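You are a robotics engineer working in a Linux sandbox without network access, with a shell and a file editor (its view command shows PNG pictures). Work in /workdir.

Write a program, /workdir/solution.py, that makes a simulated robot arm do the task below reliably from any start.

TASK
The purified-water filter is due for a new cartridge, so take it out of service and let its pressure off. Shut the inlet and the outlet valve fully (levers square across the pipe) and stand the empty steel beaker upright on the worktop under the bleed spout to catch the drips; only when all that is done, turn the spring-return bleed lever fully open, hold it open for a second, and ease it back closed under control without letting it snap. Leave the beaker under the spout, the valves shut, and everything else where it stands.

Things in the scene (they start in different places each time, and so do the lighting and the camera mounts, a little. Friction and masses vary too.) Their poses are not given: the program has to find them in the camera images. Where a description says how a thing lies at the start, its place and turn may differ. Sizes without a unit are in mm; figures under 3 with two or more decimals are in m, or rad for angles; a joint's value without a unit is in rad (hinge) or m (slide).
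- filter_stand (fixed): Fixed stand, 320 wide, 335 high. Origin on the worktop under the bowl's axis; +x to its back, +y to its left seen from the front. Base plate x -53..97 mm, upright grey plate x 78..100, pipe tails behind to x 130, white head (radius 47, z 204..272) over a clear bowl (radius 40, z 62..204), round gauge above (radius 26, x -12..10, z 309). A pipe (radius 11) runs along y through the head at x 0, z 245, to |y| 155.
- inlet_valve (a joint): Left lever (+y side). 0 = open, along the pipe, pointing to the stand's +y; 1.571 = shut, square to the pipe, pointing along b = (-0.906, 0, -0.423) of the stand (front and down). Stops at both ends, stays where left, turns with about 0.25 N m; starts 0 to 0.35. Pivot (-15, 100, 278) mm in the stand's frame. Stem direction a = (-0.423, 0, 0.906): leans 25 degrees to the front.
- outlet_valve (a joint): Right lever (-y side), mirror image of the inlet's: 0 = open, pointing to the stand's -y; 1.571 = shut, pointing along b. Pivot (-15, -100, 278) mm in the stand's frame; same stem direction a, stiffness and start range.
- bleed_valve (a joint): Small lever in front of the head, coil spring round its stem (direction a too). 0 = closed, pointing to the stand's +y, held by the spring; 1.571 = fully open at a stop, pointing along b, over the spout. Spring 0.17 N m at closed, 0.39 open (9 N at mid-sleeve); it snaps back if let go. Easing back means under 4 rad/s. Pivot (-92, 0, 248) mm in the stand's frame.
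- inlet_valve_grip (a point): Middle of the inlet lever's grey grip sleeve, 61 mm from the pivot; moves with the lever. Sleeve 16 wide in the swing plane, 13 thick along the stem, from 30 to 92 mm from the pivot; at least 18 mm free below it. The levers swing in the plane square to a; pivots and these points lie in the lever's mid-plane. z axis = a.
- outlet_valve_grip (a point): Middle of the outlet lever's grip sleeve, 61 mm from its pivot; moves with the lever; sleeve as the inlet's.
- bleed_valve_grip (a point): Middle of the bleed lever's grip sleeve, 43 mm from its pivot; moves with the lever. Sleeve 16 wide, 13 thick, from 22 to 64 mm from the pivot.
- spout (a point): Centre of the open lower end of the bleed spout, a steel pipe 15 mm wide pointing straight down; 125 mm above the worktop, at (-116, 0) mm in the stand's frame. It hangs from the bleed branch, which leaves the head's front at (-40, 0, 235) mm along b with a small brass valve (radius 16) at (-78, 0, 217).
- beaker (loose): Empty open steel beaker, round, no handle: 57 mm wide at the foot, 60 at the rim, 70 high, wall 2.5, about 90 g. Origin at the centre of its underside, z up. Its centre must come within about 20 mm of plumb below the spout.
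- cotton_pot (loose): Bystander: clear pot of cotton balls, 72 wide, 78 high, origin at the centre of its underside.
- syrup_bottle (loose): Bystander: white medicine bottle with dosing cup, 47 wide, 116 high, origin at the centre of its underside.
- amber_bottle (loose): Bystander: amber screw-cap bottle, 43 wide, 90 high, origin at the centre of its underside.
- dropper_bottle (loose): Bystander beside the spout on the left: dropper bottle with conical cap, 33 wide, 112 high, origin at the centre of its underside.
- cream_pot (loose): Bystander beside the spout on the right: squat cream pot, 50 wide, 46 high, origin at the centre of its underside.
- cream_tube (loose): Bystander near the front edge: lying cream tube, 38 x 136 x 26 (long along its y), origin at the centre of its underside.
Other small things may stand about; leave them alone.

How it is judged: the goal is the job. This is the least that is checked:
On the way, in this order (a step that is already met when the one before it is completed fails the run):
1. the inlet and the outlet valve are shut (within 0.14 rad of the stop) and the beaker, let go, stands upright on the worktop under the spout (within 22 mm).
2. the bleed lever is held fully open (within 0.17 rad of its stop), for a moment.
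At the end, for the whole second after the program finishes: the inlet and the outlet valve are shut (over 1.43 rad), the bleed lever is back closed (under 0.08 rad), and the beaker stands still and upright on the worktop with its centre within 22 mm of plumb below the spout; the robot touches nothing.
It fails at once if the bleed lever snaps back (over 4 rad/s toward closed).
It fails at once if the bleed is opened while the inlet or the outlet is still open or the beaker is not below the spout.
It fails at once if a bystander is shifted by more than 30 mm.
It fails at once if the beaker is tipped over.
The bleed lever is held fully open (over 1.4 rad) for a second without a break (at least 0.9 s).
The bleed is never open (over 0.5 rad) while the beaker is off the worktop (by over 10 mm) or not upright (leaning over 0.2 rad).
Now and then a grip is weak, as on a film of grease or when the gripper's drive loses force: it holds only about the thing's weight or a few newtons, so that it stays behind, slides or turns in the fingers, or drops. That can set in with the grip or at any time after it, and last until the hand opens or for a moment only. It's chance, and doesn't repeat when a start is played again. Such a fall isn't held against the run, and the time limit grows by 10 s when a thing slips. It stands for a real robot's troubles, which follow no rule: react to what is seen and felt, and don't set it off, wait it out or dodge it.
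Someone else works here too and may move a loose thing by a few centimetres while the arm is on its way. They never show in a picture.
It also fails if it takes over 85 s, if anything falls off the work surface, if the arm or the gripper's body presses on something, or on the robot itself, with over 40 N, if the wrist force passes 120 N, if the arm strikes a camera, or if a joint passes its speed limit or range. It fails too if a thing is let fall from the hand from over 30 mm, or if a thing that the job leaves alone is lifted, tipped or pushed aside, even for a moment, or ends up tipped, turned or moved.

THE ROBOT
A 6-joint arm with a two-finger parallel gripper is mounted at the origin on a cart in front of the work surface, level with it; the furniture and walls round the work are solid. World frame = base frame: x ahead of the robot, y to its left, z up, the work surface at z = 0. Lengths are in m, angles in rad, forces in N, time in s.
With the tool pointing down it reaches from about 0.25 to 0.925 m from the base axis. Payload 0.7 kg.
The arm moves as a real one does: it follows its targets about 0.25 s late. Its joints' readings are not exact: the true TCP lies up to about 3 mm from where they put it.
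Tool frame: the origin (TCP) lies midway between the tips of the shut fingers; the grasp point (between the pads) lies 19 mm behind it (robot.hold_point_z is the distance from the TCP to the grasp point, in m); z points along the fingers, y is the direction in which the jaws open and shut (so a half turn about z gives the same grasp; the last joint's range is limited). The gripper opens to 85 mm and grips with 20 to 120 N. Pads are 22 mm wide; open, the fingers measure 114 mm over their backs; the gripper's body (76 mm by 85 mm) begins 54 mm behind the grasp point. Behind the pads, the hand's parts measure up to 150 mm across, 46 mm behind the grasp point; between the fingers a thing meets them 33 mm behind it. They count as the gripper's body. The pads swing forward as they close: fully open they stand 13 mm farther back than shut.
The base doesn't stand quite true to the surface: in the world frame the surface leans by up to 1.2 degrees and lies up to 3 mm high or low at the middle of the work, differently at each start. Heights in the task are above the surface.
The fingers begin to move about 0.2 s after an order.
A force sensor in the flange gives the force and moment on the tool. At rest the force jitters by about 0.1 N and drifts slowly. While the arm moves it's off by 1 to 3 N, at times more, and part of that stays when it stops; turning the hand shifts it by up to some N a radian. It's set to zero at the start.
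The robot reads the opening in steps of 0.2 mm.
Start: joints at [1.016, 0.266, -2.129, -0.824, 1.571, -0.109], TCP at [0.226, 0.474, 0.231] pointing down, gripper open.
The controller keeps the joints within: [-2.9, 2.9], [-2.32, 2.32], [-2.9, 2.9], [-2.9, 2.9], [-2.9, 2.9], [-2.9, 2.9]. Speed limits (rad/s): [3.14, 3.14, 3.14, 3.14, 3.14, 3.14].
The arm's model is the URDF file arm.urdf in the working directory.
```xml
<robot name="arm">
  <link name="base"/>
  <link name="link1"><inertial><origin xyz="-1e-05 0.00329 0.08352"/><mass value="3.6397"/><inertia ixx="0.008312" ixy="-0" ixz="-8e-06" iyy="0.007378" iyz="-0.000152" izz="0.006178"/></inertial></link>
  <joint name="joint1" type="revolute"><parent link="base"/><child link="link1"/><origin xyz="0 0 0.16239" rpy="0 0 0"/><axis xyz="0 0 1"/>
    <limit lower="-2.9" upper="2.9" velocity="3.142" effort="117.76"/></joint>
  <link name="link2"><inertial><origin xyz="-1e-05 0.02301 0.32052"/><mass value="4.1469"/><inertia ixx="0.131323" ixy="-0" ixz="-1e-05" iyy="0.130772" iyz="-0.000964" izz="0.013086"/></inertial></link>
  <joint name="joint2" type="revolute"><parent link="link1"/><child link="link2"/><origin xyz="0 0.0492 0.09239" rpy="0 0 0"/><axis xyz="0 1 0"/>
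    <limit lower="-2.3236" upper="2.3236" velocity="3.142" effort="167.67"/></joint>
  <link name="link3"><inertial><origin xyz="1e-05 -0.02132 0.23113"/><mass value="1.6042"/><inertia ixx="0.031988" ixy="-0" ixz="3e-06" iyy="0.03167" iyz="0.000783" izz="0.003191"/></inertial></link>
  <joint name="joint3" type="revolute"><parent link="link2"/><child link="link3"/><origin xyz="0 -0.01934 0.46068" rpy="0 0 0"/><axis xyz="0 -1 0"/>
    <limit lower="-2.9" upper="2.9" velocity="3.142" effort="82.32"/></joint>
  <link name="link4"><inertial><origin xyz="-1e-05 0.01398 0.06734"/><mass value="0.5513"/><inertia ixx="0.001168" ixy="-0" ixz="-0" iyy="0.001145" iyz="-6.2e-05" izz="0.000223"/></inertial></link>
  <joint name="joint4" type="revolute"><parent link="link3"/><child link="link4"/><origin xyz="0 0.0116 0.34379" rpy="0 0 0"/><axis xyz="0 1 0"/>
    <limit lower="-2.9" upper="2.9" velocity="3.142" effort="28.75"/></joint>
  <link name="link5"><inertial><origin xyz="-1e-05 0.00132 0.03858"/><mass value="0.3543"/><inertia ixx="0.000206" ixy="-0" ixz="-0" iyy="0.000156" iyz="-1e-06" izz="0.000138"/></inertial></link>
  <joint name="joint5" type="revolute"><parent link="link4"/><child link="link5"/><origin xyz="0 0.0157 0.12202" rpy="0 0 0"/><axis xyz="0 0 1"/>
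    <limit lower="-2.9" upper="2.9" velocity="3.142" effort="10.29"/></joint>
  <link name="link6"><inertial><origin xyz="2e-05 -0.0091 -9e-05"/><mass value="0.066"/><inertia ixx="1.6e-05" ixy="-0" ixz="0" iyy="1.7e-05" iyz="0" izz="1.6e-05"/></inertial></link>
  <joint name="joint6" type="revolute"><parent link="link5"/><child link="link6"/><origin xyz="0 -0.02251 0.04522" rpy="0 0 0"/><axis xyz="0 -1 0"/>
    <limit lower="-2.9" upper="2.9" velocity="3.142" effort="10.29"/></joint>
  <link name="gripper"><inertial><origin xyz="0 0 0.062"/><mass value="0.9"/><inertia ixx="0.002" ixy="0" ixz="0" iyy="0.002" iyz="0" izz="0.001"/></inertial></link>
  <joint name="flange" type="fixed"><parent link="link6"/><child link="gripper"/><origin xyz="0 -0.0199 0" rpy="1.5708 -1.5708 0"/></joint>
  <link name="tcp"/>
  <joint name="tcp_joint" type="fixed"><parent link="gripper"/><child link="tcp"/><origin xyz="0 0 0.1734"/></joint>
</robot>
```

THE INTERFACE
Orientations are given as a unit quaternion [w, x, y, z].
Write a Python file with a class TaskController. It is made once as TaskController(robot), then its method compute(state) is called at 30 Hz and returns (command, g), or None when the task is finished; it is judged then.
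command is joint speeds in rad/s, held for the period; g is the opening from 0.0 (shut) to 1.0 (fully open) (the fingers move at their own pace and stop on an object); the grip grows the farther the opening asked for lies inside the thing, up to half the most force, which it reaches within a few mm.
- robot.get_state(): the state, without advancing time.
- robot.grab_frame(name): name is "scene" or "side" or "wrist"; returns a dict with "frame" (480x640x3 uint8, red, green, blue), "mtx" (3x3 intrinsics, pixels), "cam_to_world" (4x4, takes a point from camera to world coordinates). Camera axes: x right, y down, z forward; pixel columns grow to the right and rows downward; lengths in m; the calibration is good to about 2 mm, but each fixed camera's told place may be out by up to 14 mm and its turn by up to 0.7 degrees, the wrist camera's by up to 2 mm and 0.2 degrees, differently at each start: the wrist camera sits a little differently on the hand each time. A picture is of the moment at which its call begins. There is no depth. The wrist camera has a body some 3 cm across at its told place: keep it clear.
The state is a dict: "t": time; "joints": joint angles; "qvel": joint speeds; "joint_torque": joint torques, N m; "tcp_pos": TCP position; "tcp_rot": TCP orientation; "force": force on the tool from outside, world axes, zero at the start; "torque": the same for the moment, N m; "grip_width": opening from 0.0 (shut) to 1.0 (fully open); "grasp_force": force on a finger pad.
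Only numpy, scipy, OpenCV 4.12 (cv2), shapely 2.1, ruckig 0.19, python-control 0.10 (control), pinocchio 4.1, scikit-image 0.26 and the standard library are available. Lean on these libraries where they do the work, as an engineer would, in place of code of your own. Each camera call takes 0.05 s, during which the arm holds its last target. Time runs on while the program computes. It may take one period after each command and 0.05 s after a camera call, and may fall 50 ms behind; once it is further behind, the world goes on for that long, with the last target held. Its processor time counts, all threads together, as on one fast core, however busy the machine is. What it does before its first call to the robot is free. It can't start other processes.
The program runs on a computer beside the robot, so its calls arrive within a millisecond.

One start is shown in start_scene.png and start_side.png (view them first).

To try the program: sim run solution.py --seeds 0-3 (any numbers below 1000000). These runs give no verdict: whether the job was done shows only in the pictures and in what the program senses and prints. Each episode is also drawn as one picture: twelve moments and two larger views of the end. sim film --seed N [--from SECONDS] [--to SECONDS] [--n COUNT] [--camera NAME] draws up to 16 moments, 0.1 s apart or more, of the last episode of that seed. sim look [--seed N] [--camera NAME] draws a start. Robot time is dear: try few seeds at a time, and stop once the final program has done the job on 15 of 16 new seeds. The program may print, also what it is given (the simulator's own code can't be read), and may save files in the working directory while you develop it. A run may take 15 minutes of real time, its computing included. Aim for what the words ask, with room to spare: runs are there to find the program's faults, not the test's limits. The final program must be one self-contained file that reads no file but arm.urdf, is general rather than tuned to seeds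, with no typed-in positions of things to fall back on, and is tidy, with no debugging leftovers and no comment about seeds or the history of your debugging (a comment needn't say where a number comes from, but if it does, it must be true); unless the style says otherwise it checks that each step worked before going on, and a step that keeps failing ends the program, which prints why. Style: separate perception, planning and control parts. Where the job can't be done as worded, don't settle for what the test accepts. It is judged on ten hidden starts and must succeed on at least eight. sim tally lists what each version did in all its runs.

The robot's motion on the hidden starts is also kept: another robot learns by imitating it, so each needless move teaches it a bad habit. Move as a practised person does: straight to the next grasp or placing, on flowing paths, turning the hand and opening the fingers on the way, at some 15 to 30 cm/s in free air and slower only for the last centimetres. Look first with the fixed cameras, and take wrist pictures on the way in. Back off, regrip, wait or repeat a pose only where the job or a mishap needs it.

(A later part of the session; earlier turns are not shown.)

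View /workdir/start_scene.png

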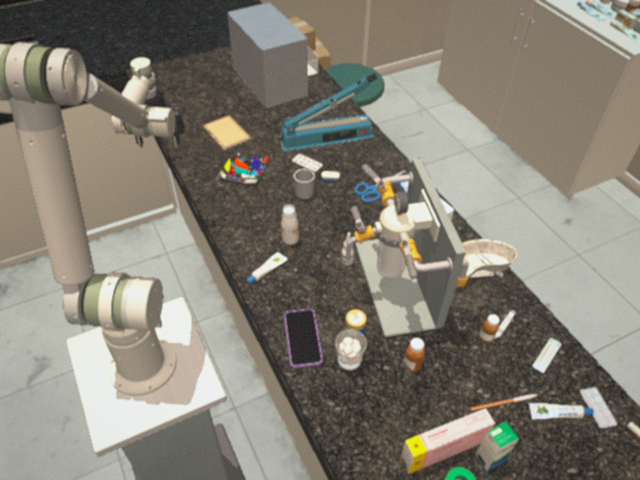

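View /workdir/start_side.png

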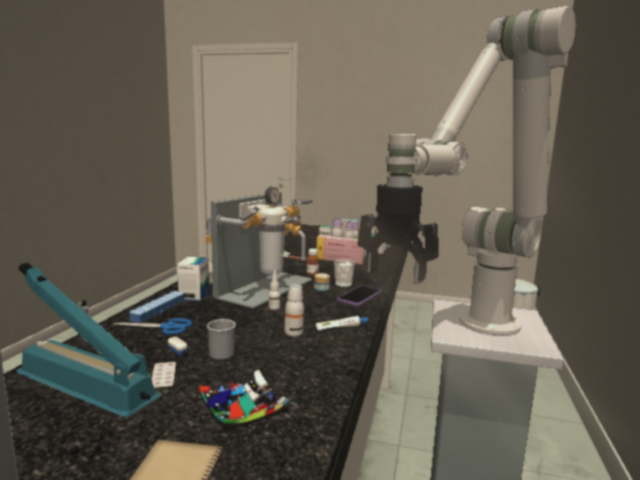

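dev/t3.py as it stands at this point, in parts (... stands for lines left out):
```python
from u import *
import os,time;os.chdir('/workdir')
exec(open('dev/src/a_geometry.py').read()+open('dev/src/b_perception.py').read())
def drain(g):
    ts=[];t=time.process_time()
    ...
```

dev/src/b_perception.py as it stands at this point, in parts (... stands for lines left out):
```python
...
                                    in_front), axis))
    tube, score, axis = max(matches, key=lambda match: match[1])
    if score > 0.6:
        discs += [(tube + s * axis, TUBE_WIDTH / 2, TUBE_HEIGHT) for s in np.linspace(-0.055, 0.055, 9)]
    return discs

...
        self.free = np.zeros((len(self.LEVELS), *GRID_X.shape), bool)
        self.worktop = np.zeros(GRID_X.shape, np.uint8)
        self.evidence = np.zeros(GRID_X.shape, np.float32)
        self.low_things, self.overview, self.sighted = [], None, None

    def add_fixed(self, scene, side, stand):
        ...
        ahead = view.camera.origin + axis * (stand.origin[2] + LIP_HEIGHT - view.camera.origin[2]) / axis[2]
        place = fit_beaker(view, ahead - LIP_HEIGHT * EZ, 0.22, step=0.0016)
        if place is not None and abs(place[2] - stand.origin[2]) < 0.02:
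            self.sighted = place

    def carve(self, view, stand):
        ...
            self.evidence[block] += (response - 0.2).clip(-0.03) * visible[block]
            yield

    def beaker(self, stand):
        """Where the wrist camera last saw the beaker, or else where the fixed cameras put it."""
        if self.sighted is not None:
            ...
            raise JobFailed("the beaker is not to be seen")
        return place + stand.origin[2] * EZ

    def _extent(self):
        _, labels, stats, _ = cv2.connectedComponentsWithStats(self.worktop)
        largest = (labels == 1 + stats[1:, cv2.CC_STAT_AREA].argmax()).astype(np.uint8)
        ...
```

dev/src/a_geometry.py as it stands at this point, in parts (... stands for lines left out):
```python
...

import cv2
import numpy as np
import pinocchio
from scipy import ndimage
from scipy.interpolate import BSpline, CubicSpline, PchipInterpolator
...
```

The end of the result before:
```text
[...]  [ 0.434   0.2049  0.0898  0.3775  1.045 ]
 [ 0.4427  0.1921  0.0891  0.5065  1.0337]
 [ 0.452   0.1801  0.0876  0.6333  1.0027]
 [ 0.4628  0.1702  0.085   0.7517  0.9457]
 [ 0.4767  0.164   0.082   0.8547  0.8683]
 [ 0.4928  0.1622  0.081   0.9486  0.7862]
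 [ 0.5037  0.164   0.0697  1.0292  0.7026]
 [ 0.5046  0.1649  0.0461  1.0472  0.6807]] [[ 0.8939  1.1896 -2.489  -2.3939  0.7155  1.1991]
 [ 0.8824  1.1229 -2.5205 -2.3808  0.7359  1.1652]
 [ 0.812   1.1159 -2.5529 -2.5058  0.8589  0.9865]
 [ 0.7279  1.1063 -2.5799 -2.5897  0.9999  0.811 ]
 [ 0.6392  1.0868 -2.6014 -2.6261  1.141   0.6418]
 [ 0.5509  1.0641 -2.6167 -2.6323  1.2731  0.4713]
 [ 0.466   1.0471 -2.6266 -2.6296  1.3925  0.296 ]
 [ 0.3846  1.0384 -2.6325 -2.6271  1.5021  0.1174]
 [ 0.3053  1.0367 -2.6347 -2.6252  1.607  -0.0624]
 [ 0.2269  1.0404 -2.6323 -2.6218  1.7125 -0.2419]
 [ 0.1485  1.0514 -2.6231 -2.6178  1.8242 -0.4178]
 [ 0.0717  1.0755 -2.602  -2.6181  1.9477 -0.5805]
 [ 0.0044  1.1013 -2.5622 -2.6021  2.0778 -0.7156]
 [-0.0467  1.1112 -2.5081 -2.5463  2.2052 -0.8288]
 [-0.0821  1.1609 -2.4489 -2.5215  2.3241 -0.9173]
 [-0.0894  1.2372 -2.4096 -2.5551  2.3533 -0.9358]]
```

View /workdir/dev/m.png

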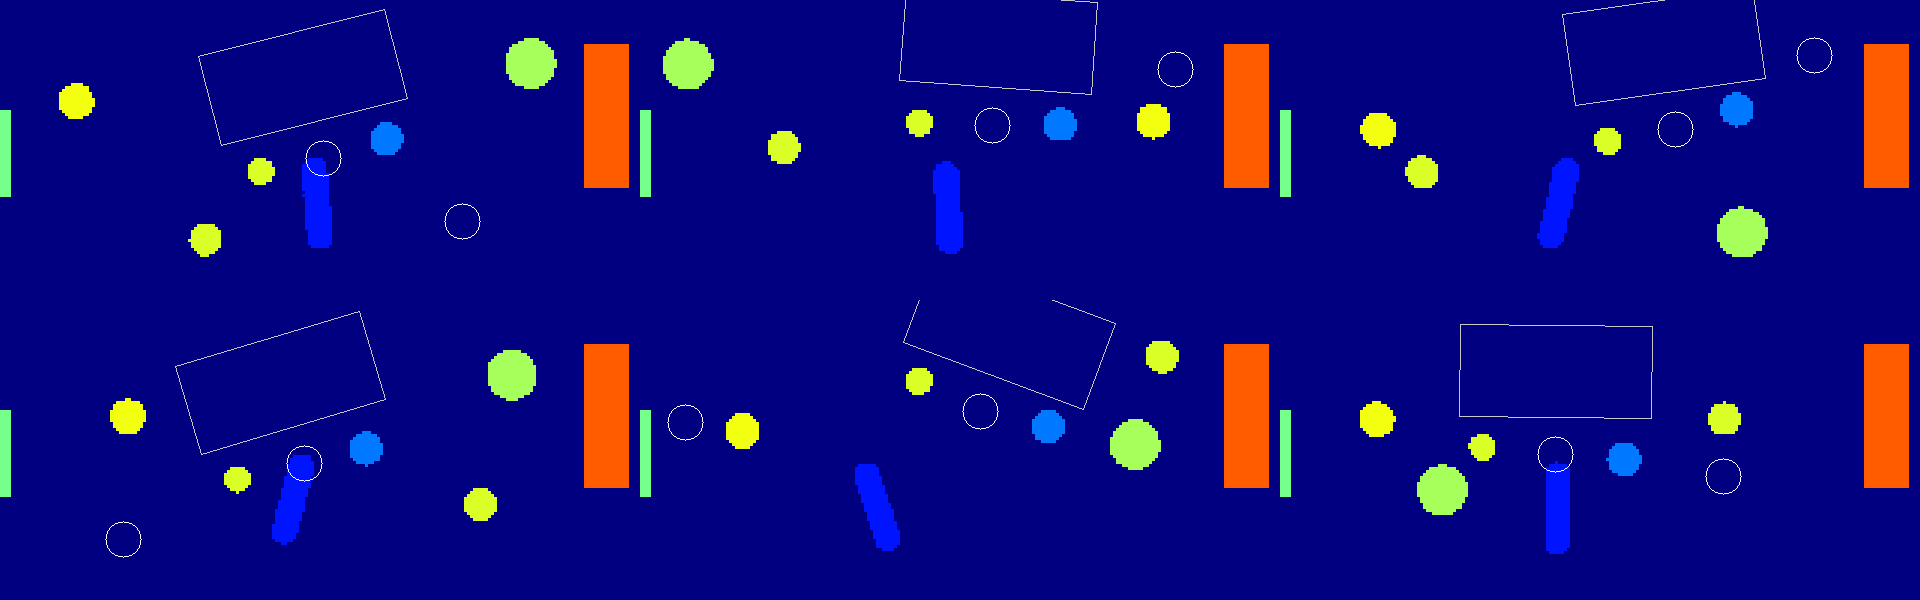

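```bash
cd /workdir/dev; python3 - <<'E'
p='src/b_perception.py';s=open(p).read()
s=s.replace("np.linspace(-0.055, 0.055, 9)","np.linspace(-0.05, 0.05, 9)")
open(p,'w').write(s)
p='src/c_planning.py';s=open(p).read()
s=s.replace('''class Grasp:
    pitch: float
    pick_yaw: float
    place_yaw: float
''','''class Grasp:
    """How the hand is turned when it takes the beaker and when it puts it down at the goal."""
    pitch: float
    pick_yaw: float
    place_yaw: float
    goal: np.ndarray
    final: bool         # the goal is under the spout
''')
s=s.replace("        self.goal = self.stand.to_world(SPOUT_FOOT)\n","")
s=s.replace("def route(self, head, tail, spheres, beaker=None):","def route(self, head, tail, spheres, beaker=None, keep_pitch=False):")
s=s.replace('''np.diag(POSE_SCALE ** 2))

        def assess''','''np.diag(POSE_SCALE ** 2))
        smoothing += np.diag(np.tile((0, 0, 0, 0, 1e6 * keep_pitch), count))

        def assess''')
a=s.index("    def grasps(");b=s.index("    def to_bleed")
s=s[:a]+'''    def grasps(self, start, beaker, goal, final):
        """Ways to pick the beaker up and put it down at the goal, the roomiest and shortest first."""
        yaws = np.radians(np.arange(-130, 156, 5))
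        pitches = np.radians([34, 39, 43] if final else [60, 85])
        pick, place = yaws[:, None], yaws[None]
        travel = 0.5 * abs(pick - start[3]) + 0.8 * abs(place - pick) + 0.5 * abs(place - self.stand.yaw)
        if final:   # Low and close in, the wrist cannot point straight away from the base.
            travel += 2.0 * ((pick - np.arctan2(beaker[1], beaker[0])) * (place - np.arctan2(goal[1], goal[0])) < 0)
        costs = []
        for pitch in pitches:
            at_pick = self._grip_costs(beaker, yaws, pitch, OPEN)
            yield
            costs.append(travel + at_pick[:, None] + self._grip_costs(goal, yaws, pitch, RELEASE))
            yield
        costs, ranked = np.array(costs), []
        while len(ranked) < 5 and np.isfinite(costs.min()):
            k, i, j = np.unravel_index(costs.argmin(), costs.shape)
            ranked.append(Grasp(pitches[k], yaws[i], yaws[j], goal, final))
            costs[:, max(i - 4, 0):i + 5, max(j - 4, 0):j + 5] = np.inf
        return ranked

    def _grip_costs(self, place, yaws, pitch, opening):
        poses, hand = grip_poses(place, yaws, pitch), hand_spheres(opening)
        gaps = np.hstack([self.gaps(poses, hand, floor=False),
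                          self.gaps(backed_off(poses, 3 * LEAD), hand, floor=False),
                          self.gaps(raised(poses, 0.025), holding_spheres(pitch), floor=False)])
        crowding = (self._crowding(gaps) / 0.01) ** 2
        bent_wrist = (np.abs(self.arm.joints(poses)[:, 3]) - 2.2).clip(0)
        return np.where(gaps.min(1) > self.LEAST_GAP / 2,
                        2 * crowding.max(1) + 0.2 * crowding.sum(1) + 2 * bent_wrist ** 2, np.inf)

    def clear_place(self):
        """A roomy place in front of the stand from which the beaker can be taken from the side."""
        room = cv2.distanceTransform((self.obstacles.heights == 0).astype(np.uint8), cv2.DIST_L2, 5) * CELL
        local = self.stand.to_local(vectors(GRID_X, GRID_Y, 0.0)) - SPOUT_FOOT
        place, _ = best_match(np.minimum(room, 0.09) - 0.1 * np.hypot(local[..., 0], local[..., 1] + 0.1),
                              (local[..., 0] < -0.03) & (GRID_X > 0.36) & (abs(local[..., 1]) > 0.08))
        return place + self.stand.origin[2] * EZ

    def fetch(self, head, opening, beaker):
        """A grasp that can be carried through, and the path to it from the nodes head. A beaker that
        is too hemmed in for the side grip is first lifted out from above to a clear place."""
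        openings = np.interp(np.arange(self.NODES), (1, 6), (opening, OPEN))
        for goal, final in ((self.stand.to_world(SPOUT_FOOT), True), (self.clear_place(), False)):
            for grasp in (yield from self.grasps(head[0], beaker, goal, final)):
                pose = grip_poses(beaker, grasp.pick_yaw, grasp.pitch)
                if (yield from self.carry(pose, grasp)) is None:
                    continue
                tail = [backed_off(pose, n * LEAD) for n in (3, 2, 1, 0)]
                poses, gap = yield from self.route(head, tail, self._hands(openings), beaker)
                if gap > self.LEAST_GAP:
                    speeds = np.interp(arc_lengths(poses[::-1])[::-1], (0.02, 0.12), (NEAR_SPEED, FREE_SPEED))
                    opened = np.interp(np.arange(len(poses)) / 12 - len(head), (1, 5), (opening, OPEN))
                    return grasp, Path(self.arm, (poses, speeds, opened))
        raise JobFailed("there is no room to take the beaker and bring it under the spout")

    def carry(self, pose, grasp):
        """The path from the grip pose to the worktop at the grasp's goal, or None."""
        end = grip_poses(grasp.goal, grasp.place_yaw, grasp.pitch)
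        poses, gap = yield from self.route([raised(pose, h) for h in (0.0, 0.009, 0.018)],
                                           [raised(end, h) for h in (0.018, 0.010, 0.004)],
                                           holding_spheres(grasp.pitch), keep_pitch=True)
        if gap < self.LEAST_GAP:
            return None
        done = arc_lengths(poses)
        speeds = np.interp(np.minimum(done, done[-1] - done), (0.018, 0.05), (0.8 * NEAR_SPEED, CARRY_SPEED))
        return Path(self.arm, (poses, speeds, GRIP), (rounded(poses[-1], raised(end, -OVERTRAVEL)), TOUCH_SPEED, GRIP))

    def is_clear(self, poses):
        """Whether the open hand can go through these poses."""
        return self.gaps(poses, hand_spheres(OPEN), floor=False).min() > self.LEAST_GAP

'''+s[b:]
s=s.replace('''def beaker_spheres(pitch):
    """Spheres in the tool frame that cover the held beaker."""''','''def holding_spheres(pitch):
    """Spheres in the tool frame that cover the hand and the beaker in it."""''')
s=s.replace('''    return np.c_[(centres - pose[:3]) @ tool_axes(pose).T, np.full(len(centres), 0.009)]''','''    beaker = np.c_[(centres - pose[:3]) @ tool_axes(pose).T, np.full(len(centres), 0.009)]
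    return np.vstack([hand_spheres(BEAKER_OPENING), beaker])''')
s=s.replace('''    def to_bleed(self, pose, beaker):
        """From the released beaker up to the bleed lever, and round with it."""
        head = [backed_off(pose, n * LEAD) for n in range(4)]
''','''    def to_bleed(self, pose, beaker):
        """From the released beaker up to the bleed lever, and round with it."""
        head = [backed_off(pose, n * LEAD) for n in range(4)]
''')
open(p,'w').write(s)
s=open('t6.py').read()
s=s.replace("grip_poses(P.goal,g.place_yaw,g.pitch),P.goal","grip_poses(g.goal,g.place_yaw,g.pitch),g.goal").replace(",len(run(P.grasps(np.zeros(5),b))[0])","").replace("np.vstack([hand_spheres(BEAKER_OPENING),beaker_spheres(g.pitch)])","holding_spheres(g.pitch)")
s=s.replace("    for s in np.linspace(-.055,.055,9)","    if min(np.linalg.norm(c+s*np.array([np.cos(a),np.sin(a),0])-st.to_world(SPOUT_FOOT)) for s in (0,.05))<.065: return layout(rng)\n    for s in np.linspace(-.05,.05,9)")
open('t6.py','w').write(s)
E
OPENBLAS_NUM_THREADS=1 python3 t6.py 0 70
cat > src/d_control.py <<'E'
# ======================================================================================
# Control
# ======================================================================================

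PERIOD = 1 / 30
PICTURE_TIME = 0.05
LAG = 0.25              # the arm follows its targets this late
THINKING_TIME = 0.018   # processor time per period for background work


class Servo:
    """Turns a path into joint speeds. While it runs, the path can be shifted sideways or paused,
    both smoothly, or dropped at once on contact."""

    def __init__(self, arm, state):
        self.arm, self.joints, self.now = arm, np.array(state["joints"], float), state["t"]
        self.pose, self.opening = hand_pose(state), OPEN
        self.path, self.clock, self.rate, self.paused = None, 0.0, 1.0, False
        self.shift, self.lead = np.zeros(5), 0.0
        self.blender, self.blend, self.blended = ruckig.Ruckig(5, PERIOD), ruckig.InputParameter(5), ruckig.OutputParameter(5)
        self.blend.max_velocity = list(0.12 / POSE_SCALE)
        self.blend.max_acceleration = list(0.5 / POSE_SCALE)
        self.blend.max_jerk = list(6.0 / POSE_SCALE)

    def start(self, path):
        """Any gap between the present target and the path's beginning is blended away."""
        self.path, self.clock, self.rate, self.paused, self.shift = path, 0.0, 1.0, False, np.zeros(5)
        self.blend.current_position = list(self.pose - path.poses[0])
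        self.blend.current_velocity = self.blend.current_acceleration = [0.0] * 5

    def halt(self, pose):
        self.path, self.pose = None, pose

    @property
    def index(self):
        return self.path.index_at(self.clock)

    @property
    def remaining(self):
        return self.path.remaining[self.index]

    @property
    def shift_to_go(self):
        return np.linalg.norm((self.shift - self.blend.current_position) * POSE_SCALE)

    @property
    def overtime(self):
        """How long ago the target reached the end of the path."""
        return self.clock - self.path.duration

    def command(self, now):
        elapsed, self.now = min(now - self.now, PERIOD + PICTURE_TIME), now
        if self.path is not None:
            self.rate = np.clip(self.rate + (-elapsed if self.paused else elapsed) / 0.35, 0.0, 1.0)
            self.clock += self.rate * elapsed
            self.blend.target_position = list(self.shift)
            self.blender.update(self.blend, self.blended)
            self.blended.pass_to_input(self.blend)
            self.pose = self.path.pose_at(min(self.clock + self.rate * self.lead, self.path.duration))
            self.pose = self.pose + self.blend.current_position
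            self.opening = self.path.openings[self.index]
        speeds = (self.arm.joints(self.pose) - self.joints) / PERIOD
        speeds /= max(1.0, np.abs(speeds).max() / 2.8)
        self.joints += speeds * PERIOD
        return speeds, float(self.opening)


class Chore:
    """A computation, written as a generator, that is advanced slice by slice."""

    def __init__(self, steps):
        self.steps, self.done, self.result = steps, False, None

    def advance(self):
        try:
            next(self.steps)
        except StopIteration as end:
            self.done, self.result = True, end.value


class TaskController:
    """Runs the job, a generator that yields once per control period."""

    def __init__(self, robot):
        self.robot, self.arm = robot, Arm()
        self.state, self.servo = None, None
        self.forces = deque(maxlen=2)
        self.chores = deque()
        self.last_picture = -np.inf
        self.job = Job(self).run()

    def compute(self, state):
        self.deadline = time.process_time() + THINKING_TIME
        self.state = state
        self.forces.append(np.array(state["force"]))
        self.servo = self.servo or Servo(self.arm, state)
        try:
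            next(self.job)
            while self.chores and time.process_time() < self.deadline:
                self.chores[0].advance()
                if self.chores[0].done:
                    self.chores.popleft()
        except StopIteration:
            return None
        except JobFailed as failure:
            print(f"Stopping at {state['t']:.1f} s: {failure}.")
            return None
        return self.servo.command(self.state["t"])

    @property
    def now(self):
        return self.state["t"]

    @property
    def pose(self):
        return hand_pose(self.state)

    @property
    def force(self):
        return np.mean(self.forces, axis=0)

    def picture_due(self, interval):
        return self.now - self.last_picture >= interval

    def picture(self, camera="wrist"):
        """The target stands still during a camera call, so it is sent half that time ahead first."""
        self.servo.lead = PICTURE_TIME / 2
        yield
        self.servo.lead = 0.0
        view = View(camera, self.robot.grab_frame(camera), self.state)
        self.last_picture, self.state = self.now, self.robot.get_state()
        self.deadline += PICTURE_TIME / 2
        return view

    def later(self, steps):
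        self.chores.append(Chore(steps))
        return self.chores[-1]

    def outcome(self, chore):
        while not chore.done:
            yield
        return chore.result

    def wait(self, seconds):
        end = self.now + seconds
        while self.now < end:
            yield

    def brake(self):
        self.servo.paused = True
        while self.servo.path is not None and self.servo.rate > 0:
            yield
        self.servo.halt(self.servo.pose)

    def guard(self, limit=35.0):
        if np.linalg.norm(self.force) > limit:
            raise JobFailed("the hand has run into something")

    def move(self, path):
        self.servo.start(path)
        while self.servo.overtime < LAG:
            self.guard()
            yield


E
cat > src/e_job.py <<'E'
# ======================================================================================
# The job
# ======================================================================================

class Job:
    """The steps of the task. Each checks its result and is tried again a few times."""
    TRIES = 3
    HOLD_TIME = 1.1
    PLACE_TOLERANCE = 0.014

    def __init__(self, control):
        self.control, self.arm = control, control.arm
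        self.survey = Survey()
        self.tracker = self.planner = None
        self.beaker, self.beaker_places = None, []
        self.unsurveyed = []        # wrist views that are worked in only if a new plan is needed

    @property
    def stand(self):
        return self.tracker.frame

    @property
    def servo(self):
        return self.control.servo

    def run(self):
        control = self.control
        scene = yield from control.picture("scene")
        side = yield from control.picture("side")
        self.tracker = StandTracker(scene, side)
        yield from self.shut_valve(INLET, leaving=False)
        control.later(self.survey.add_fixed(scene, side, self.stand))
        plan = yield from self.shut_valve(OUTLET, leaving=True, then=lambda: self.plan_fetch(off_lever(self.stand, OUTLET), SHUT))
        for _ in range(2 * self.TRIES):
            way_up = yield from self.place_beaker(plan)
            if way_up is not None and (yield from self.open_bleed(way_up)):
                yield from self.close_bleed()
                return
            plan = yield from self.find_beaker_again()
        raise JobFailed("the beaker could not be stood under the spout")

    # Levers

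    def at_stop(self, lever):
        """Whether the fingertips feel the lever against its stop, where the stop should be."""
        angle = pushed_angle(self.stand, lever, self.control.pose)
        push = -self.control.force @ self.stand.rotation @ lever.direction(SWING + np.pi / 2)
        return angle > SWING - 0.007 / lever.push_radius and push > lever.stop_force

    def shut_valve(self, lever, leaving, then=None):
        """Swings the lever to its stop. then makes the next plan, which is worked on meanwhile."""
        control, servo, plan = self.control, self.servo, None
        for _ in range(self.TRIES):
            planned = self.stand
            path = valve_path(self.arm, planned, lever, servo.pose, leaving)
            descent = path.remaining[np.linalg.norm(path.poses - over_lever(planned, lever)[-1], axis=1).argmin()]
            servo.start(path)
            give_up = control.now + path.duration + 3.0
            while servo.overtime < LAG + 0.2:
                above = servo.remaining > descent - 0.02
                if above and servo.clock > 0.4 and control.picture_due(0.28):
                    view = yield from control.picture()
                    self.tracker.update(view)
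                    control.later(self.survey.add_wrist(view, self.stand))
                if then and not above and plan is None:
                    plan = control.later(then())
                point = path.poses[servo.index, :3]
                servo.shift[:3] = self.stand.to_world(planned.to_local(point)) - point
                sure = self.tracker.has_seen(lever) and servo.shift_to_go < 0.008
                servo.paused = above and servo.remaining < descent + 0.025 and not sure
                if control.now > give_up:
                    raise JobFailed(f"the {lever.name} lever is not to be seen")
                if self.at_stop(lever):
                    servo.halt(control.pose)
                    return plan
                if np.linalg.norm(control.force) > 25 and not above:
                    break
                yield
            print(f"The {lever.name} lever did not come against its stop; trying again.")
            servo.halt(control.pose)
            leaving = True
        raise JobFailed(f"the {lever.name} valve does not shut")

    def open_bleed(self, path):
        """Goes up to the bleed lever and swings it to its stop. On the way it makes sure of the
        beaker; it returns False, without touching the lever, if that is not under the spout."""
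        control, servo, checked = self.control, self.servo, False
        goal = self.stand.to_world(SPOUT_FOOT)
        for _ in range(self.TRIES):
            descent = path.remaining[np.linalg.norm(path.poses - over_lever(self.stand, BLEED)[-1], axis=1).argmin()]
            servo.start(path)
            while servo.overtime < LAG + 0.2:
                if servo.remaining > descent + 0.04 and servo.clock > 0.3 and control.picture_due(0.3):
                    place = fit_beaker((yield from control.picture()), self.beaker, 0.05)
                    if place is not None and abs(place[2] - goal[2]) < 0.015:
                        self.beaker, checked = place, True
                misplaced = np.linalg.norm((self.beaker - goal)[:2]) > self.PLACE_TOLERANCE
                if misplaced if checked else servo.remaining < descent + 0.04:
                    print("The beaker is not seen to stand under the spout.")
                    yield from control.brake()
                    return False
                if self.at_stop(BLEED):
                    servo.halt(control.pose)
                    return True
                if np.linalg.norm(control.force) > 30:
                    break
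                yield
            print("The bleed lever did not come against its stop; trying again.")
            servo.halt(control.pose)
            yield from self.ease_back()
            path = valve_path(self.arm, self.stand, BLEED, servo.pose, leaving=True)
        raise JobFailed("the bleed valve does not open fully")

    def ease_back(self):
        angle = pushed_angle(self.stand, BLEED, self.control.pose)
        yield from self.control.move(ease_back_path(self.arm, self.stand, max(angle, 0.01)))

    def close_bleed(self):
        yield from self.control.wait(self.HOLD_TIME)
        yield from self.ease_back()
        angle = read_lever((yield from self.control.picture()), self.stand, BLEED)
        if abs(angle) > 0.15:
            raise JobFailed(f"the bleed lever seems to have stayed at {angle:.2f} rad")
        print(f"Done at {self.control.now:.1f} s: valves shut, beaker under the spout, pressure let off.")

    # Beaker

    def plan_fetch(self, head, opening):
        while self.unsurveyed:
            yield from self.survey.carve(self.unsurveyed.pop(), self.stand)
        if self.beaker is None:
            self.beaker = self.survey.beaker(self.stand)
            self.beaker_places = [self.survey.first_sighted(self.stand)]
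        self.beaker_places.append(self.beaker)
        obstacles = Obstacles(self.survey.heights(self.stand, self.beaker_places), self.stand)
        yield
        yield from obstacles.build()
        self.planner = Planner(self.arm, obstacles)
        return (yield from self.planner.fetch(head, opening, self.beaker))

    def replan(self):
        pose = self.servo.pose
        return self.control.later(self.plan_fetch([pose, backed_off(pose, LEAD / 2)], self.servo.opening))

    def place_beaker(self, plan):
        """Brings the beaker under the spout and lets go. Returns the path on to the bleed lever,
        or None if the beaker has to be looked for again."""
        control = self.control
        for _ in range(self.TRIES):
            grasp, path = yield from control.outcome(plan)
            arrival = yield from self.reach(path, grasp)
            if arrival != "moved":
                break
            plan = self.replan()
        if arrival != "there":
            return None
        for _ in range(self.TRIES):
            ending, way_up = yield from self.carry(grasp)
            yield from self.let_go()
            if ending == "placed":
                return (yield from control.outcome(way_up)) if grasp.final else None
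            if ending == "lost" or not (yield from self.slide_back_on(grasp)):
                return None
        raise JobFailed("the beaker keeps slipping")

    def reach(self, path, grasp):
        """Brings the open hand round the beaker, following it in wrist pictures. The result is
        "there", "moved" (too far for this path) or "unseen"."""
        control, servo = self.control, self.servo
        planned = checked = self.beaker
        seen_from, give_up = np.inf, control.now + path.duration + 2.0
        servo.start(path)
        while servo.overtime < 0.1 or servo.shift_to_go > 0.001:
            near = servo.remaining < 0.3
            if near and servo.remaining > 0.012 and control.picture_due(0.2):
                view = yield from control.picture()
                place = fit_beaker(view, self.beaker, 0.065)
                self.unsurveyed.append(view)
                if place is not None and abs(place[2] - self.stand.origin[2]) < 0.025:
                    self.beaker, seen_from = place, servo.remaining
                    servo.shift[:3] = place - planned
            if np.linalg.norm(self.beaker - checked) > 0.01:
                checked = self.beaker
                if not self.planner.is_clear(path.poses[servo.index::12] + servo.shift):
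                    print("The beaker has been moved; planning anew.")
                    yield from control.brake()
                    return "moved"
            servo.paused = servo.remaining < 0.075 and (seen_from > 0.16 or servo.shift_to_go > 0.006 + 0.1 * servo.remaining)
            if control.now > give_up:
                yield from control.brake()
                return "unseen"
            control.guard()
            yield
        servo.halt(servo.pose)
        return "there"

    def carry(self, grasp):
        """Grips the beaker and puts it down at the goal, watching it in the hand. The result is
        "placed", "slipped" (it was put down early) or "lost", and the plan for the way on."""
        control, servo = self.control, self.servo
        servo.opening = GRIP
        plan = control.later(self.planner.carry(servo.pose, grasp))
        yield from control.wait(0.25)
        closed_by = control.now + 0.5
        while control.state["grasp_force"] < 15 and control.now < closed_by:
            yield
        view = yield from control.picture()
        width = control.state["grip_width"]
        place = fit_beaker(view, self.beaker, 0.012)
        self.beaker = self.beaker if place is None else place
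        path = yield from control.outcome(plan)
        if path is None or abs(width - BEAKER_OPENING) > 0.06:
            print("The beaker is not properly in the hand.")
            return "lost", None

        def in_hand(place, pose):
            return tool_axes(pose) @ (place - pose[:3])

        gripped = held = in_hand(self.beaker, view.pose)
        way_up = None
        servo.start(path)
        while servo.overtime < LAG + 0.2:
            pose = control.pose
            self.beaker = pose[:3] + held @ tool_axes(pose)
            if control.state["grip_width"] < width - 0.06:
                print("The beaker has slipped out of the fingers.")
                yield from control.brake()
                return "lost", None
            lowering = servo.remaining < 0.03
            if not lowering and servo.clock > 0.2 and control.picture_due(0.1 if servo.clock < 0.7 else 0.22):
                view = yield from control.picture()
                place = fit_beaker(view, view.pose[:3] + held @ tool_axes(view.pose), 0.015)
                if place is not None:
                    held = in_hand(place, view.pose)
                    if np.linalg.norm(held - gripped) > 0.005 and self.planner.obstacles.room_to_stand(place):
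                        print("The beaker is slipping; putting it down.")
                        yield from self.put_down(view.pose, place)
                        return "slipped", None
                end = grip_poses(grasp.goal, grasp.place_yaw, grasp.pitch)
                servo.shift[:3] = grasp.goal - end[:3] - held @ tool_axes(end)
            if lowering and way_up is None and grasp.final:
                way_up = control.later(self.planner.to_bleed(path.poses[-1] + servo.shift + (0, 0, OVERTRAVEL, 0, 0), grasp.goal))
            if lowering and self.beaker[2] < grasp.goal[2] + 0.008 and control.force[2] > 4.0:
                servo.halt(pose)
                return "placed", way_up
            control.guard(25.0)
            yield
        print("No worktop was felt under the beaker.")
        servo.halt(servo.pose)
        return "placed", way_up

    def put_down(self, pose, place):
        """Lowers the hand from pose until the beaker, last seen at place, is on the worktop."""
        control, servo = self.control, self.servo
        pose = np.r_[control.pose[:2], pose[2], control.pose[3:]]
        height = max(place[2] - self.stand.origin[2], 0.0)
        servo.halt(control.pose)
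        near, end = raised(pose, min(0.004 - height, 0.0)), raised(pose, -height - OVERTRAVEL / 2)
        servo.start(Path(self.arm, (rounded(servo.pose, near), NEAR_SPEED, GRIP), (rounded(near, end), TOUCH_SPEED, GRIP)))
        while servo.overtime < LAG and not (servo.clock > 0.2 and control.force[2] > 4.0):
            yield
        servo.halt(control.pose)
        self.beaker = np.r_[place[:2], self.stand.origin[2]]

    def let_go(self):
        self.servo.opening = RELEASE
        give_up = self.control.now + 1.5
        while self.control.state["grip_width"] < BEAKER_OPENING + 0.04:
            if self.control.now > give_up:
                raise JobFailed("the fingers do not open")
            yield

    def slide_back_on(self, grasp):
        """Moves the open fingers back into place on a beaker that still stands between them."""
        control, servo = self.control, self.servo
        yield from control.wait(0.15)
        place = fit_beaker((yield from control.picture()), self.beaker, 0.03)
        if place is None:
            return False
        self.beaker = place
        pose = grip_poses(place, servo.pose[3], grasp.pitch)
        if np.linalg.norm((pose - servo.pose)[:2]) > 0.012 or not self.planner.is_clear(pose[None]):
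            return False
        yield from control.move(Path(self.arm, (rounded(servo.pose, pose), NEAR_SPEED, RELEASE)))
        servo.halt(servo.pose)
        return True

    def find_beaker_again(self):
        """Looks for the beaker near where it last was, drawing back for a wider view as far as
        needed. Returns the plan to fetch it."""
        control, servo = self.control, self.servo
        for _ in range(self.TRIES):
            clear_of_it = servo.pose[2] > self.beaker[2] + BEAKER_HEIGHT + 0.015
            if clear_of_it:
                view = yield from control.picture()
                place = fit_beaker(view, np.r_[self.beaker[:2], self.stand.origin[2]], 0.15)
                if place is not None and abs(place[2] - self.stand.origin[2]) < 0.035:
                    self.beaker = place
                    return self.replan()
            path = yield from control.outcome(control.later(self.planner.to_look(servo.pose, self.beaker)))
            yield from control.move(path)
            servo.halt(servo.pose)
        raise JobFailed("the beaker is not to be found standing upright")
E
python3 - <<'E'
p='/workdir/dev/src/c_planning.py';s=open(p).read()
s=s.replace('''    def to_bleed(''','''    def to_look(self, pose, beaker):
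        """The path of the open hand to a pose that shows the worktop round this place."""
        head, hand = [backed_off(pose, n * LEAD) for n in range(4)], hand_spheres(OPEN)
        turns, distances = (axis.ravel() for axis in np.meshgrid((0, 0.4, -0.4, 0.9, -0.9), (0.10, 0.15, 0.21, 0.27)))
        looks = backed_off(grip_poses(beaker, pose[3] + turns, 0.95), distances[:, None])
        usable = (self.gaps(looks, hand).min(1) > 3 * self.LEAST_GAP) & (np.linalg.norm(looks[:, :3] - pose[:3], axis=1) > 0.06)
        for look in looks[usable][:3]:
            poses, gap = yield from self.route(head, [look], hand, beaker)
            if gap > self.LEAST_GAP:
                return Path(self.arm, (poses, CARRY_SPEED, OPEN))
        raise JobFailed("there is no room to look for the beaker")

    def to_bleed(''')
open(p,'w').write(s)
p='/workdir/dev/src/b_perception.py';s=open(p).read()
a=s.index("    def beaker(self, stand)");b=s.index("    def _extent")
s=s[:a]+'''    def beaker_places(self, stand):
        """Where the beaker has been seen, the latest place last."""
        place, weight = best_match(cv2.GaussianBlur(self.evidence, (0, 0), 1), self._extent())
        place[2] = stand.origin[2]
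        if not self.sighted and weight < 0.08:
            raise JobFailed("the beaker is not to be seen")
        agrees = not self.sighted or np.linalg.norm(place - self.sighted[0]) < 0.06
        return [place] * int(agrees) + self.sighted

'''+s[b:]
s=s.replace("self.sighted = place","self.sighted.append(place)").replace("self.sighted = [], None, None","self.sighted = [], None, []")
open(p,'w').write(s)
p='/workdir/dev/src/e_job.py';s=open(p).read()
s=s.replace('''            self.beaker = self.survey.beaker(self.stand)
            self.beaker_places = [self.survey.first_sighted(self.stand)]
        self.beaker_places.append(self.beaker)
''','''            *self.beaker_places, self.beaker = self.survey.beaker_places(self.stand)
        self.beaker_places.append(self.beaker)
''')
open(p,'w').write(s)
E
sed -i 's/^import pinocchio/import pinocchio\nimport ruckig/' src/a_geometry.py
cat > dbg.py <<'E'


# ---- development logging (not part of the solution) ----
import pickle, hashlib, traceback
_TC=TaskController; _fit=fit_beaker; _EV=[]; _ME=[None]
def fit_beaker(view,near,reach,**k):
    r=_fit(view,near,reach,**k); _EV.append((_ME[0].now,np.array(near),reach,r,view.pose)); return r
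def _wrap(name):
    f=getattr(Job,name)
    def g(self,*a,**k):
        _ME[0].phase=name; _ME[0].J=self; t=self.control.now
        r=yield from f(self,*a,**k)
        print(f'  [{t:.2f}-{self.control.now:.2f}] {name}',r if isinstance(r,(str,bool)) else (r[0] if isinstance(r,tuple) else ''), np.round(self.beaker,4) if self.beaker is not None else '', np.degrees([a[-1].pitch,a[-1].pick_yaw,a[-1].place_yaw]).round() if name=='reach' else '', 'off',np.round(1000*(self.stand.to_local(self.beaker)-SPOUT_FOOT),1) if name=='open_bleed' else '')
        return r
    setattr(Job,name,g)
for _n in ('shut_valve','reach','carry','open_bleed','close_bleed','find_beaker_again','slide_back_on'): _wrap(_n)
class _R:
    def __init__(s,r): s.r=r; s.fr=[]
    def get_state(s): return s.r.get_state()
    def grab_frame(s,n):
        f=s.r.grab_frame(n); s.fr.append((n,f,_ME[0].state,_ME[0].phase)); return f
class TaskController(_TC):
    def __init__(s,r):
        _ME[0]=s; s.phase=''; s.J=None; s.log=[]; super().__init__(_R(r))
    def compute(s,st):
        t=time.process_time()
        try: out=super().compute(st)
        except Exception: traceback.print_exc(); print(traceback.format_exc()); out=None
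        s.log.append(dict(st=st,out=out,phase=s.phase,tgt=s.servo.pose.copy(),cpu=time.process_time()-t,rate=s.servo.rate))
        if out is None:
            h=hashlib.md5(np.asarray(s.robot.fr[0][1]['cam_to_world']).tobytes()).hexdigest()[:6];J=s.J
            pickle.dump(dict(log=s.log,fr=s.robot.fr,ev=_EV,fit=J.tracker.fit,stand=(J.stand.rotation,J.stand.origin),H=J.planner.obstacles.heights if J.planner else None),open(f'dev/d2/{h}.pkl','wb'));print('H',h)
        return out
E
cat > go.sh <<'E'
cd /workdir; cat dev/src/[a-e]_*.py > solution.py; cat solution.py dev/dbg.py ${2:-/dev/null} > dev/trial.py; mkdir -p dev/d2
sim run dev/trial.py --seeds $1 > dev/l.log 2>&1; python3 dev/ren.py dev/l.log dev/d2; grep -v '^    H ' dev/l.log; cat dev/l.log >> dev/all.log
E
```

```text
0 [0.4246 0.3172] [39. 80. 80.] cpu 0.3 0.074 0.29 0.021 0.12 0.08 dur [3.6 4.2 4.6] lift 0.067 gap 0.011 q4 [-2.52 -2.52 -1.69]
1 [0.4889 0.4649] [39. 70. 70.] cpu 0.15 0.035 0.17 0.011 0.07 0.05 dur [3.9 4.7 4.5] lift 0.077 gap 0.011 q4 [-2.46 -2.59 -1.67]
2 [0.5223 0.3869] [ 39. -10.  65.] cpu 0.16 0.025 0.22 0.012 0.11 0.05 dur [2.9 4.  4.5] lift 0.145 gap 0.008 q4 [-2.25 -2.64 -2.41]
3 [0.5853 0.3498] [  43. -105.  -30.] cpu 0.24 0.05 0.32 0.019 0.14 0.09 dur [3.1 4.1 4.3] lift 0.137 gap 0.01 q4 [-1.68 -2.7  -2.69]
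4 [ 0.3673 -0.2082] [39. 65. 65.] cpu 0.13 0.006 0.14 0.01 0.05 0.05 dur [2.8 3.3 4.3] lift 0.051 gap 0.014 q4 [-1.6  -2.31 -2.29]
5 [0.6183 0.3109] [  39. -110.   80.] cpu 0.13 0.006 0.17 0.011 0.07 0.05 dur [3.6 5.6 4.5] lift 0.203 gap 0.009 q4 [-1.54 -2.68 -1.69]
6 [0.5729 0.3208] [ 39. 150.  80.] cpu 0.11 0.006 0.18 0.013 0.07 0.06 dur [3.8 4.6 4.6] lift 0.156 gap 0.009 q4 [-1.53 -1.16 -1.82]
7 [0.4607 0.3577] [39. 80. 80.] cpu 0.12 0.014 0.17 0.011 0.07 0.05 dur [3.  3.4 4.5] lift 0.056 gap 0.011 q4 [-2.39 -2.51 -1.93]
8 [0.5214 0.1815] [39. 55. 55.] cpu 0.13 0.027 0.16 0.014 0.06 0.05 dur [2.8 2.9 4.4] lift 0.037 gap 0.014 q4 [-2.61 -2.61 -2.11]
9 [ 0.3928 -0.1819] [39. 55. 55.] cpu 0.16 0.032 0.18 0.012 0.05 0.06 dur [2.4 2.7 4.3] lift 0.039 gap 0.014 q4 [-1.58 -2.34 -2.33]
10 [ 0.3593 -0.1487] [34. 65. 65.] cpu 0.14 0.017 0.16 0.011 0.05 0.06 dur [2.6 2.9 4.4] lift 0.04 gap 0.014 q4 [-1.63 -2.29 -2.27]
11 [ 0.5082 -0.3539] [85. -5. -5.] cpu 0.11 0.007 0.17 0.011 0.1 0.06 dur [2.2 3.1 4.3] lift 0.121 gap 0.013 q4 [-1.46 -2.04 -2.  ]
12 [0.4157 0.1961] [39. 80. 65.] cpu 0.12 0.007 0.15 0.012 0.06 0.07 dur [3.1 3.2 4.5] lift 0.047 gap 0.012 q4 [-2.38 -2.38 -1.96]
13 [0.6065 0.3846] [ 39. -35.  50.] cpu 0.13 0.008 0.32 0.021 0.1 0.05 dur [3.2 4.2 4.3] lift 0.157 gap 0.011 q4 [-2.1  -2.67 -2.49]
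14 [0.6348 0.3508] [ 39. -45.  55.] cpu 0.17 0.041 0.38 0.011 0.29 0.06 dur [3.3 4.6 4.3] lift 0.123 gap 0.006 q4 [-1.69 -2.64 -2.44]
15 [ 0.4059 -0.2124] [39. 40. 40.] cpu 0.12 0.006 0.15 0.01 0.05 0.06 dur [2.4 2.6 4.3] lift 0.039 gap 0.014 q4 [-1.84 -2.43 -2.41]
16 [0.5286 0.2313] [39. 70. 70.] cpu 0.11 0.009 0.17 0.01 0.06 0.05 dur [3.3 3.8 4.5] lift 0.07 gap 0.013 q4 [-2.3  -2.3  -1.72]
17 [ 0.577 -0.358] [ 43. -45. -50.] cpu 0.12 0.015 0.15 0.009 0.06 0.04 dur [2.3 3.7 4.3] lift 0.125 gap 0.008 q4 [-2.46 -2.71 -2.7 ]
18 [ 0.6181 -0.3587] [ 85. -25. -25.] cpu 0.1 0.006 0.21 0.012 0.07 0.04 dur [2.3 3.6 4.3] lift 0.139 gap 0.013 q4 [-1.51 -1.98 -1.95]
19 [ 0.3401 -0.3121] [39. 40. 40.] cpu 0.11 0.006 0.15 0.014 0.05 0.05 dur [2.6 3.2 4.3] lift 0.041 gap 0.014 q4 [-1.7  -2.4  -2.39]
20 [ 0.5495 -0.344 ] [39.  5. 55.] cpu 0.12 0.009 0.14 0.01 0.05 0.05 dur [2.2 3.1 4.4] lift 0.07 gap 0.011 q4 [-2.31 -2.31 -2.02]
21 [0.5781 0.3749] [43. 55. 55.] cpu 0.14 0.018 0.19 0.011 0.07 0.05 dur [3.1 3.9 4.3] lift 0.138 gap 0.01 q4 [-2.61 -2.59 -2.32]
22 [ 0.5629 -0.3443] [43. 15. 40.] cpu 0.11 0.012 0.18 0.01 0.11 0.07 dur [2.3 3.1 4.3] lift 0.073 gap 0.009 q4 [-2.02 -2.33 -2.32]
23 [ 0.6409 -0.3577] [ 60. -10.   5.] cpu 0.11 0.013 0.18 0.01 0.05 0.05 dur [2.2 2.6 4.5] lift 0.041 gap 0.013 q4 [-1.79 -2.12 -2.1 ]
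24 [0.4649 0.2422] [ 39. -30.  55.] cpu 0.11 0.006 0.27 0.012 0.2 0.1 dur [2.8 4.2 4.4] lift 0.171 gap 0.008 q4 [-2.39 -2.67 -2.44]
25 [ 0.5564 -0.3352] [34. 15. 50.] cpu 0.18 0.009 0.27 0.021 0.1 0.1 dur [2.4 3.3 4.6] lift 0.073 gap 0.012 q4 [-2.22 -2.35 -2.33]
26 [ 0.3526 -0.3176] [39. 40. 40.] cpu 0.1 0.005 0.16 0.016 0.05 0.05 dur [2.4 2.8 4.3] lift 0.051 gap 0.014 q4 [-1.53 -2.29 -2.27]
27 [0.5096 0.1969] [39. 70. 70.] cpu 0.11 0.007 0.18 0.012 0.07 0.05 dur [3.2 3.7 4.4] lift 0.076 gap 0.013 q4 [-2.32 -2.32 -1.69]
28 [0.4999 0.4025] [ 34. 110.  90.] cpu 0.12 0.009 0.26 0.017 0.08 0.06 dur [3.4 3.8 4.6] lift 0.089 gap 0.01 q4 [-2.32 -1.94 -1.77]
29 [0.5282 0.2176] [ 39. -35.  55.] cpu 0.13 0.007 0.19 0.013 0.12 0.05 dur [2.7 4.  4.5] lift 0.165 gap 0.011 q4 [-2.29 -2.66 -2.43]
30 [ 0.3793 -0.2661] [39. 40. 40.] cpu 0.12 0.007 0.15 0.012 0.06 0.05 dur [2.4 2.7 4.3] lift 0.045 gap 0.014 q4 [-1.79 -2.38 -2.36]
31 [ 0.6039 -0.2357] [39. 55. 55.] cpu 0.1 0.005 0.13 0.009 0.05 0.04 dur [2.4 3.2 4.3] lift 0.068 gap 0.012 q4 [-1.64 -2.31 -2.3 ]
32 [0.3385 0.199 ] [ 34. 105.  65.] cpu 0.11 0.006 0.14 0.011 0.05 0.05 dur [3.1 3.1 4.6] lift 0.045 gap 0.012 q4 [-1.67 -1.83 -2.22]
33 [ 0.5789 -0.2822] [ 39. -85.  65.] cpu 0.1 0.005 0.24 0.016 0.06 0.05 dur [2.8 4.6 4.5] lift 0.092 gap 0.01 q4 [-2.12 -2.65 -2.44]
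34 [0.5298 0.4573] [ 85. -60. -60.] cpu 0.13 0.008 0.19 0.01 0.06 0.05 dur [3.6 4.4 4.4] lift 0.054 gap 0.012 q4 [-1.57 -1.92 -1.89]
35 [0.5098 0.4435] [85. 45. 45.] cpu 0.12 0.006 0.2 0.013 0.14 0.08 dur [3.1 4.6 4.5] lift 0.134 gap 0.008 q4 [-1.96 -1.74 -1.84]
36 [0.3865 0.3099] [ 39. -30. -30.] cpu 0.2 0.009 0.2 0.018 0.05 0.05 dur [2.7 2.6 4.3] lift 0.038 gap 0.014 q4 [-2.14 -2.66 -2.65]
37 [0.5194 0.3034] [ 34. 150.  85.] cpu 0.12 0.006 0.17 0.011 0.07 0.06 dur [3.9 4.6 4.6] lift 0.087 gap 0.008 q4 [-1.31 -0.67 -1.62]
38 [0.4426 0.2247] [ 39. -25.  55.] cpu 0.11 0.005 0.19 0.012 0.1 0.06 dur [2.7 4.1 4.4] lift 0.175 gap 0.012 q4 [-2.62 -2.67 -2.37]
39 [0.5092 0.2083] [39. 70. 70.] cpu 0.1 0.005 0.16 0.011 0.06 0.05 dur [3.1 3.5 4.5] lift 0.068 gap 0.013 q4 [-2.34 -2.34 -1.74]
40 [0.5266 0.39  ] [ 39. -55.  60.] cpu 0.12 0.006 0.17 0.01 0.08 0.05 dur [3.1 4.4 4.4] lift 0.161 gap 0.011 q4 [-1.97 -2.64 -2.41]
41 [0.51   0.3992] [ 39. 105.  40.] cpu 0.14 0.017 0.18 0.011 0.08 0.06 dur [3.9 4.6 4.2] lift 0.089 gap 0.013 q4 [-1.52 -2.11 -2.09]
42 [0.5737 0.4289] [  43. -105.   60.] cpu 0.13 0.015 0.18 0.011 0.09 0.05 dur [3.5 5.2 4.3] lift 0.155 gap 0.004 q4 [-1.54 -2.68 -2.37]
43 [ 0.3906 -0.3135] [39. 35. 35.] cpu 0.13 0.016 0.17 0.016 0.06 0.04 dur [2.2 2.6 4.3] lift 0.046 gap 0.014 q4 [-1.51 -2.36 -2.35]
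44 [0.368  0.3275] [39. 95. 60.] cpu 0.13 0.007 0.18 0.011 0.06 0.06 dur [3.3 3.6 4.5] lift 0.047 gap 0.012 q4 [-2.33 -2.33 -2.15]
45 [0.3415 0.1752] [ 34. 105.  80.] cpu 0.1 0.006 0.17 0.012 0.06 0.06 dur [2.9 2.8 4.6] lift 0.048 gap 0.01 q4 [-1.68 -1.58 -2.1 ]
46 [0.5053 0.4433] [ 39. 110.  90.] cpu 0.14 0.007 0.28 0.016 0.16 0.06 dur [3.9 4.8 4.6] lift 0.136 gap 0.01 q4 [-1.51 -1.42 -1.67]
47 [ 0.6353 -0.3251] [39. 25. 45.] cpu 0.12 0.007 0.16 0.01 0.05 0.06 dur [2.3 3.3 4.3] lift 0.072 gap 0.008 q4 [-1.83 -2.41 -2.4 ]
48 [0.5932 0.3518] [34. 70. 70.] cpu 0.14 0.006 0.2 0.014 0.08 0.06 dur [3.2 3.8 4.6] lift 0.074 gap 0.009 q4 [-2.58 -2.62 -2.14]
49 [0.6133 0.3669] [39. 55. 55.] cpu 0.12 0.006 0.17 0.013 0.07 0.06 dur [3.4 3.9 4.4] lift 0.086 gap 0.011 q4 [-2.33 -2.61 -2.17]
50 [ 0.5023 -0.2521] [39. 85. 85.] cpu 0.12 0.006 0.16 0.01 0.07 0.06 dur [2.6 3.  4.5] lift 0.075 gap 0.011 q4 [-1.41 -1.06 -1.7 ]
51 [0.4771 0.3612] [ 34. 110.  95.] cpu 0.12 0.007 0.25 0.013 0.11 0.06 dur [3.7 4.4 4.6] lift 0.079 gap 0.008 q4 [-1.39 -1.55 -1.62]
52 [ 0.4347 -0.1575] [39. 50. 50.] cpu 0.11 0.006 0.15 0.012 0.06 0.05 dur [2.3 2.5 4.3] lift 0.038 gap 0.014 q4 [-1.8  -2.41 -2.4 ]
53 [0.6202 0.4366] [39. 60. 55.] cpu 0.12 0.007 0.16 0.01 0.07 0.05 dur [3.5 4.  4.6] lift 0.049 gap 0.012 q4 [-2.32 -2.61 -2.43]
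54 [0.3365 0.2427] [ 34. 105.  65.] cpu 0.17 0.006 0.2 0.019 0.07 0.06 dur [3.5 3.6 4.7] lift 0.047 gap 0.009 q4 [-1.77 -1.77 -2.04]
55 [0.3945 0.2735] [39. 90. 90.] cpu 0.13 0.007 0.2 0.016 0.09 0.06 dur [3.4 3.8 4.6] lift 0.046 gap 0.013 q4 [-2.3  -2.3  -1.59]
56 [ 0.5605 -0.3197] [39. 25. 70.] cpu 0.14 0.013 0.16 0.011 0.06 0.06 dur [2.8 4.  4.5] lift 0.068 gap 0.01 q4 [-1.98 -2.41 -2.4 ]
57 [0.4683 0.28  ] [ 39. -25.  60.] cpu 0.14 0.03 0.17 0.01 0.08 0.05 dur [2.7 4.1 4.3] lift 0.179 gap 0.011 q4 [-2.48 -2.66 -2.43]
58 [0.5829 0.3156] [ 39. -80.  40.] cpu 0.16 0.006 0.21 0.016 0.08 0.04 dur [3.5 4.8 4.3] lift 0.155 gap 0.01 q4 [-1.82 -2.64 -2.4 ]
59 [0.4944 0.3208] [ 39. 110.  80.] cpu 0.1 0.005 0.18 0.009 0.08 0.05 dur [3.6 4.1 4.6] lift 0.065 gap 0.01 q4 [-1.66 -1.3  -1.66]
60 [0.3703 0.1922] [39. 95. 70.] cpu 0.14 0.005 0.28 0.017 0.07 0.05 dur [3.3 3.4 4.6] lift 0.047 gap 0.014 q4 [-1.93 -1.93 -1.86]
61 [ 0.503 -0.356] [39. -5. 55.] cpu 0.12 0.017 0.15 0.011 0.07 0.08 dur [2.6 3.9 4.4] lift 0.063 gap 0.012 q4 [-2.52 -2.57 -2.43]
62 [ 0.5047 -0.2024] [ 39. -75.  55.] cpu 0.12 0.014 0.18 0.012 0.08 0.05 dur [2.5 4.1 4.4] lift 0.098 gap 0.011 q4 [-2.43 -2.66 -2.43]
63 [0.6004 0.365 ] [34. 80. 80.] cpu 0.11 0.006 0.22 0.017 0.11 0.06 dur [3.6 4.3 4.7] lift 0.043 gap 0.008 q4 [-2.03 -2.49 -1.66]
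64 [0.6127 0.3409] [ 34. 100.  95.] cpu 0.15 0.008 0.4 0.015 0.29 0.08 dur [3.8 4.8 4.6] lift 0.127 gap 0.008 q4 [-1.33 -1.29 -1.5 ]
65 [0.6235 0.3618] [ 43. -40. -40.] cpu 0.13 0.007 0.26 0.017 0.09 0.09 dur [3.3 3.9 4.3] lift 0.132 gap 0.009 q4 [-1.84 -2.74 -2.73]
66 [ 0.5172 -0.3251] [ 39. -75.  25.] cpu 0.13 0.007 0.22 0.011 0.06 0.04 dur [2.6 3.3 4.2] lift 0.074 gap 0.01 q4 [-2.43 -2.64 -2.48]
67 [ 0.3778 -0.2628] [34. 60. 60.] cpu 0.11 0.005 0.14 0.011 0.05 0.05 dur [2.7 3.2 4.6] lift 0.069 gap 0.009 q4 [-1.76 -2.28 -2.26]
68 [0.4655 0.3431] [39. 75. 75.] cpu 0.1 0.005 0.16 0.01 0.06 0.05 dur [3.  3.3 4.5] lift 0.034 gap 0.012 q4 [-2.5  -2.58 -2.11]
69 [ 0.4841 -0.3164] [39. 35. 60.] cpu 0.11 0.006 0.24 0.021 0.07 0.06 dur [2.7 3.8 4.4] lift 0.066 gap 0.014 q4 [-1.91 -2.46 -2.45]
```

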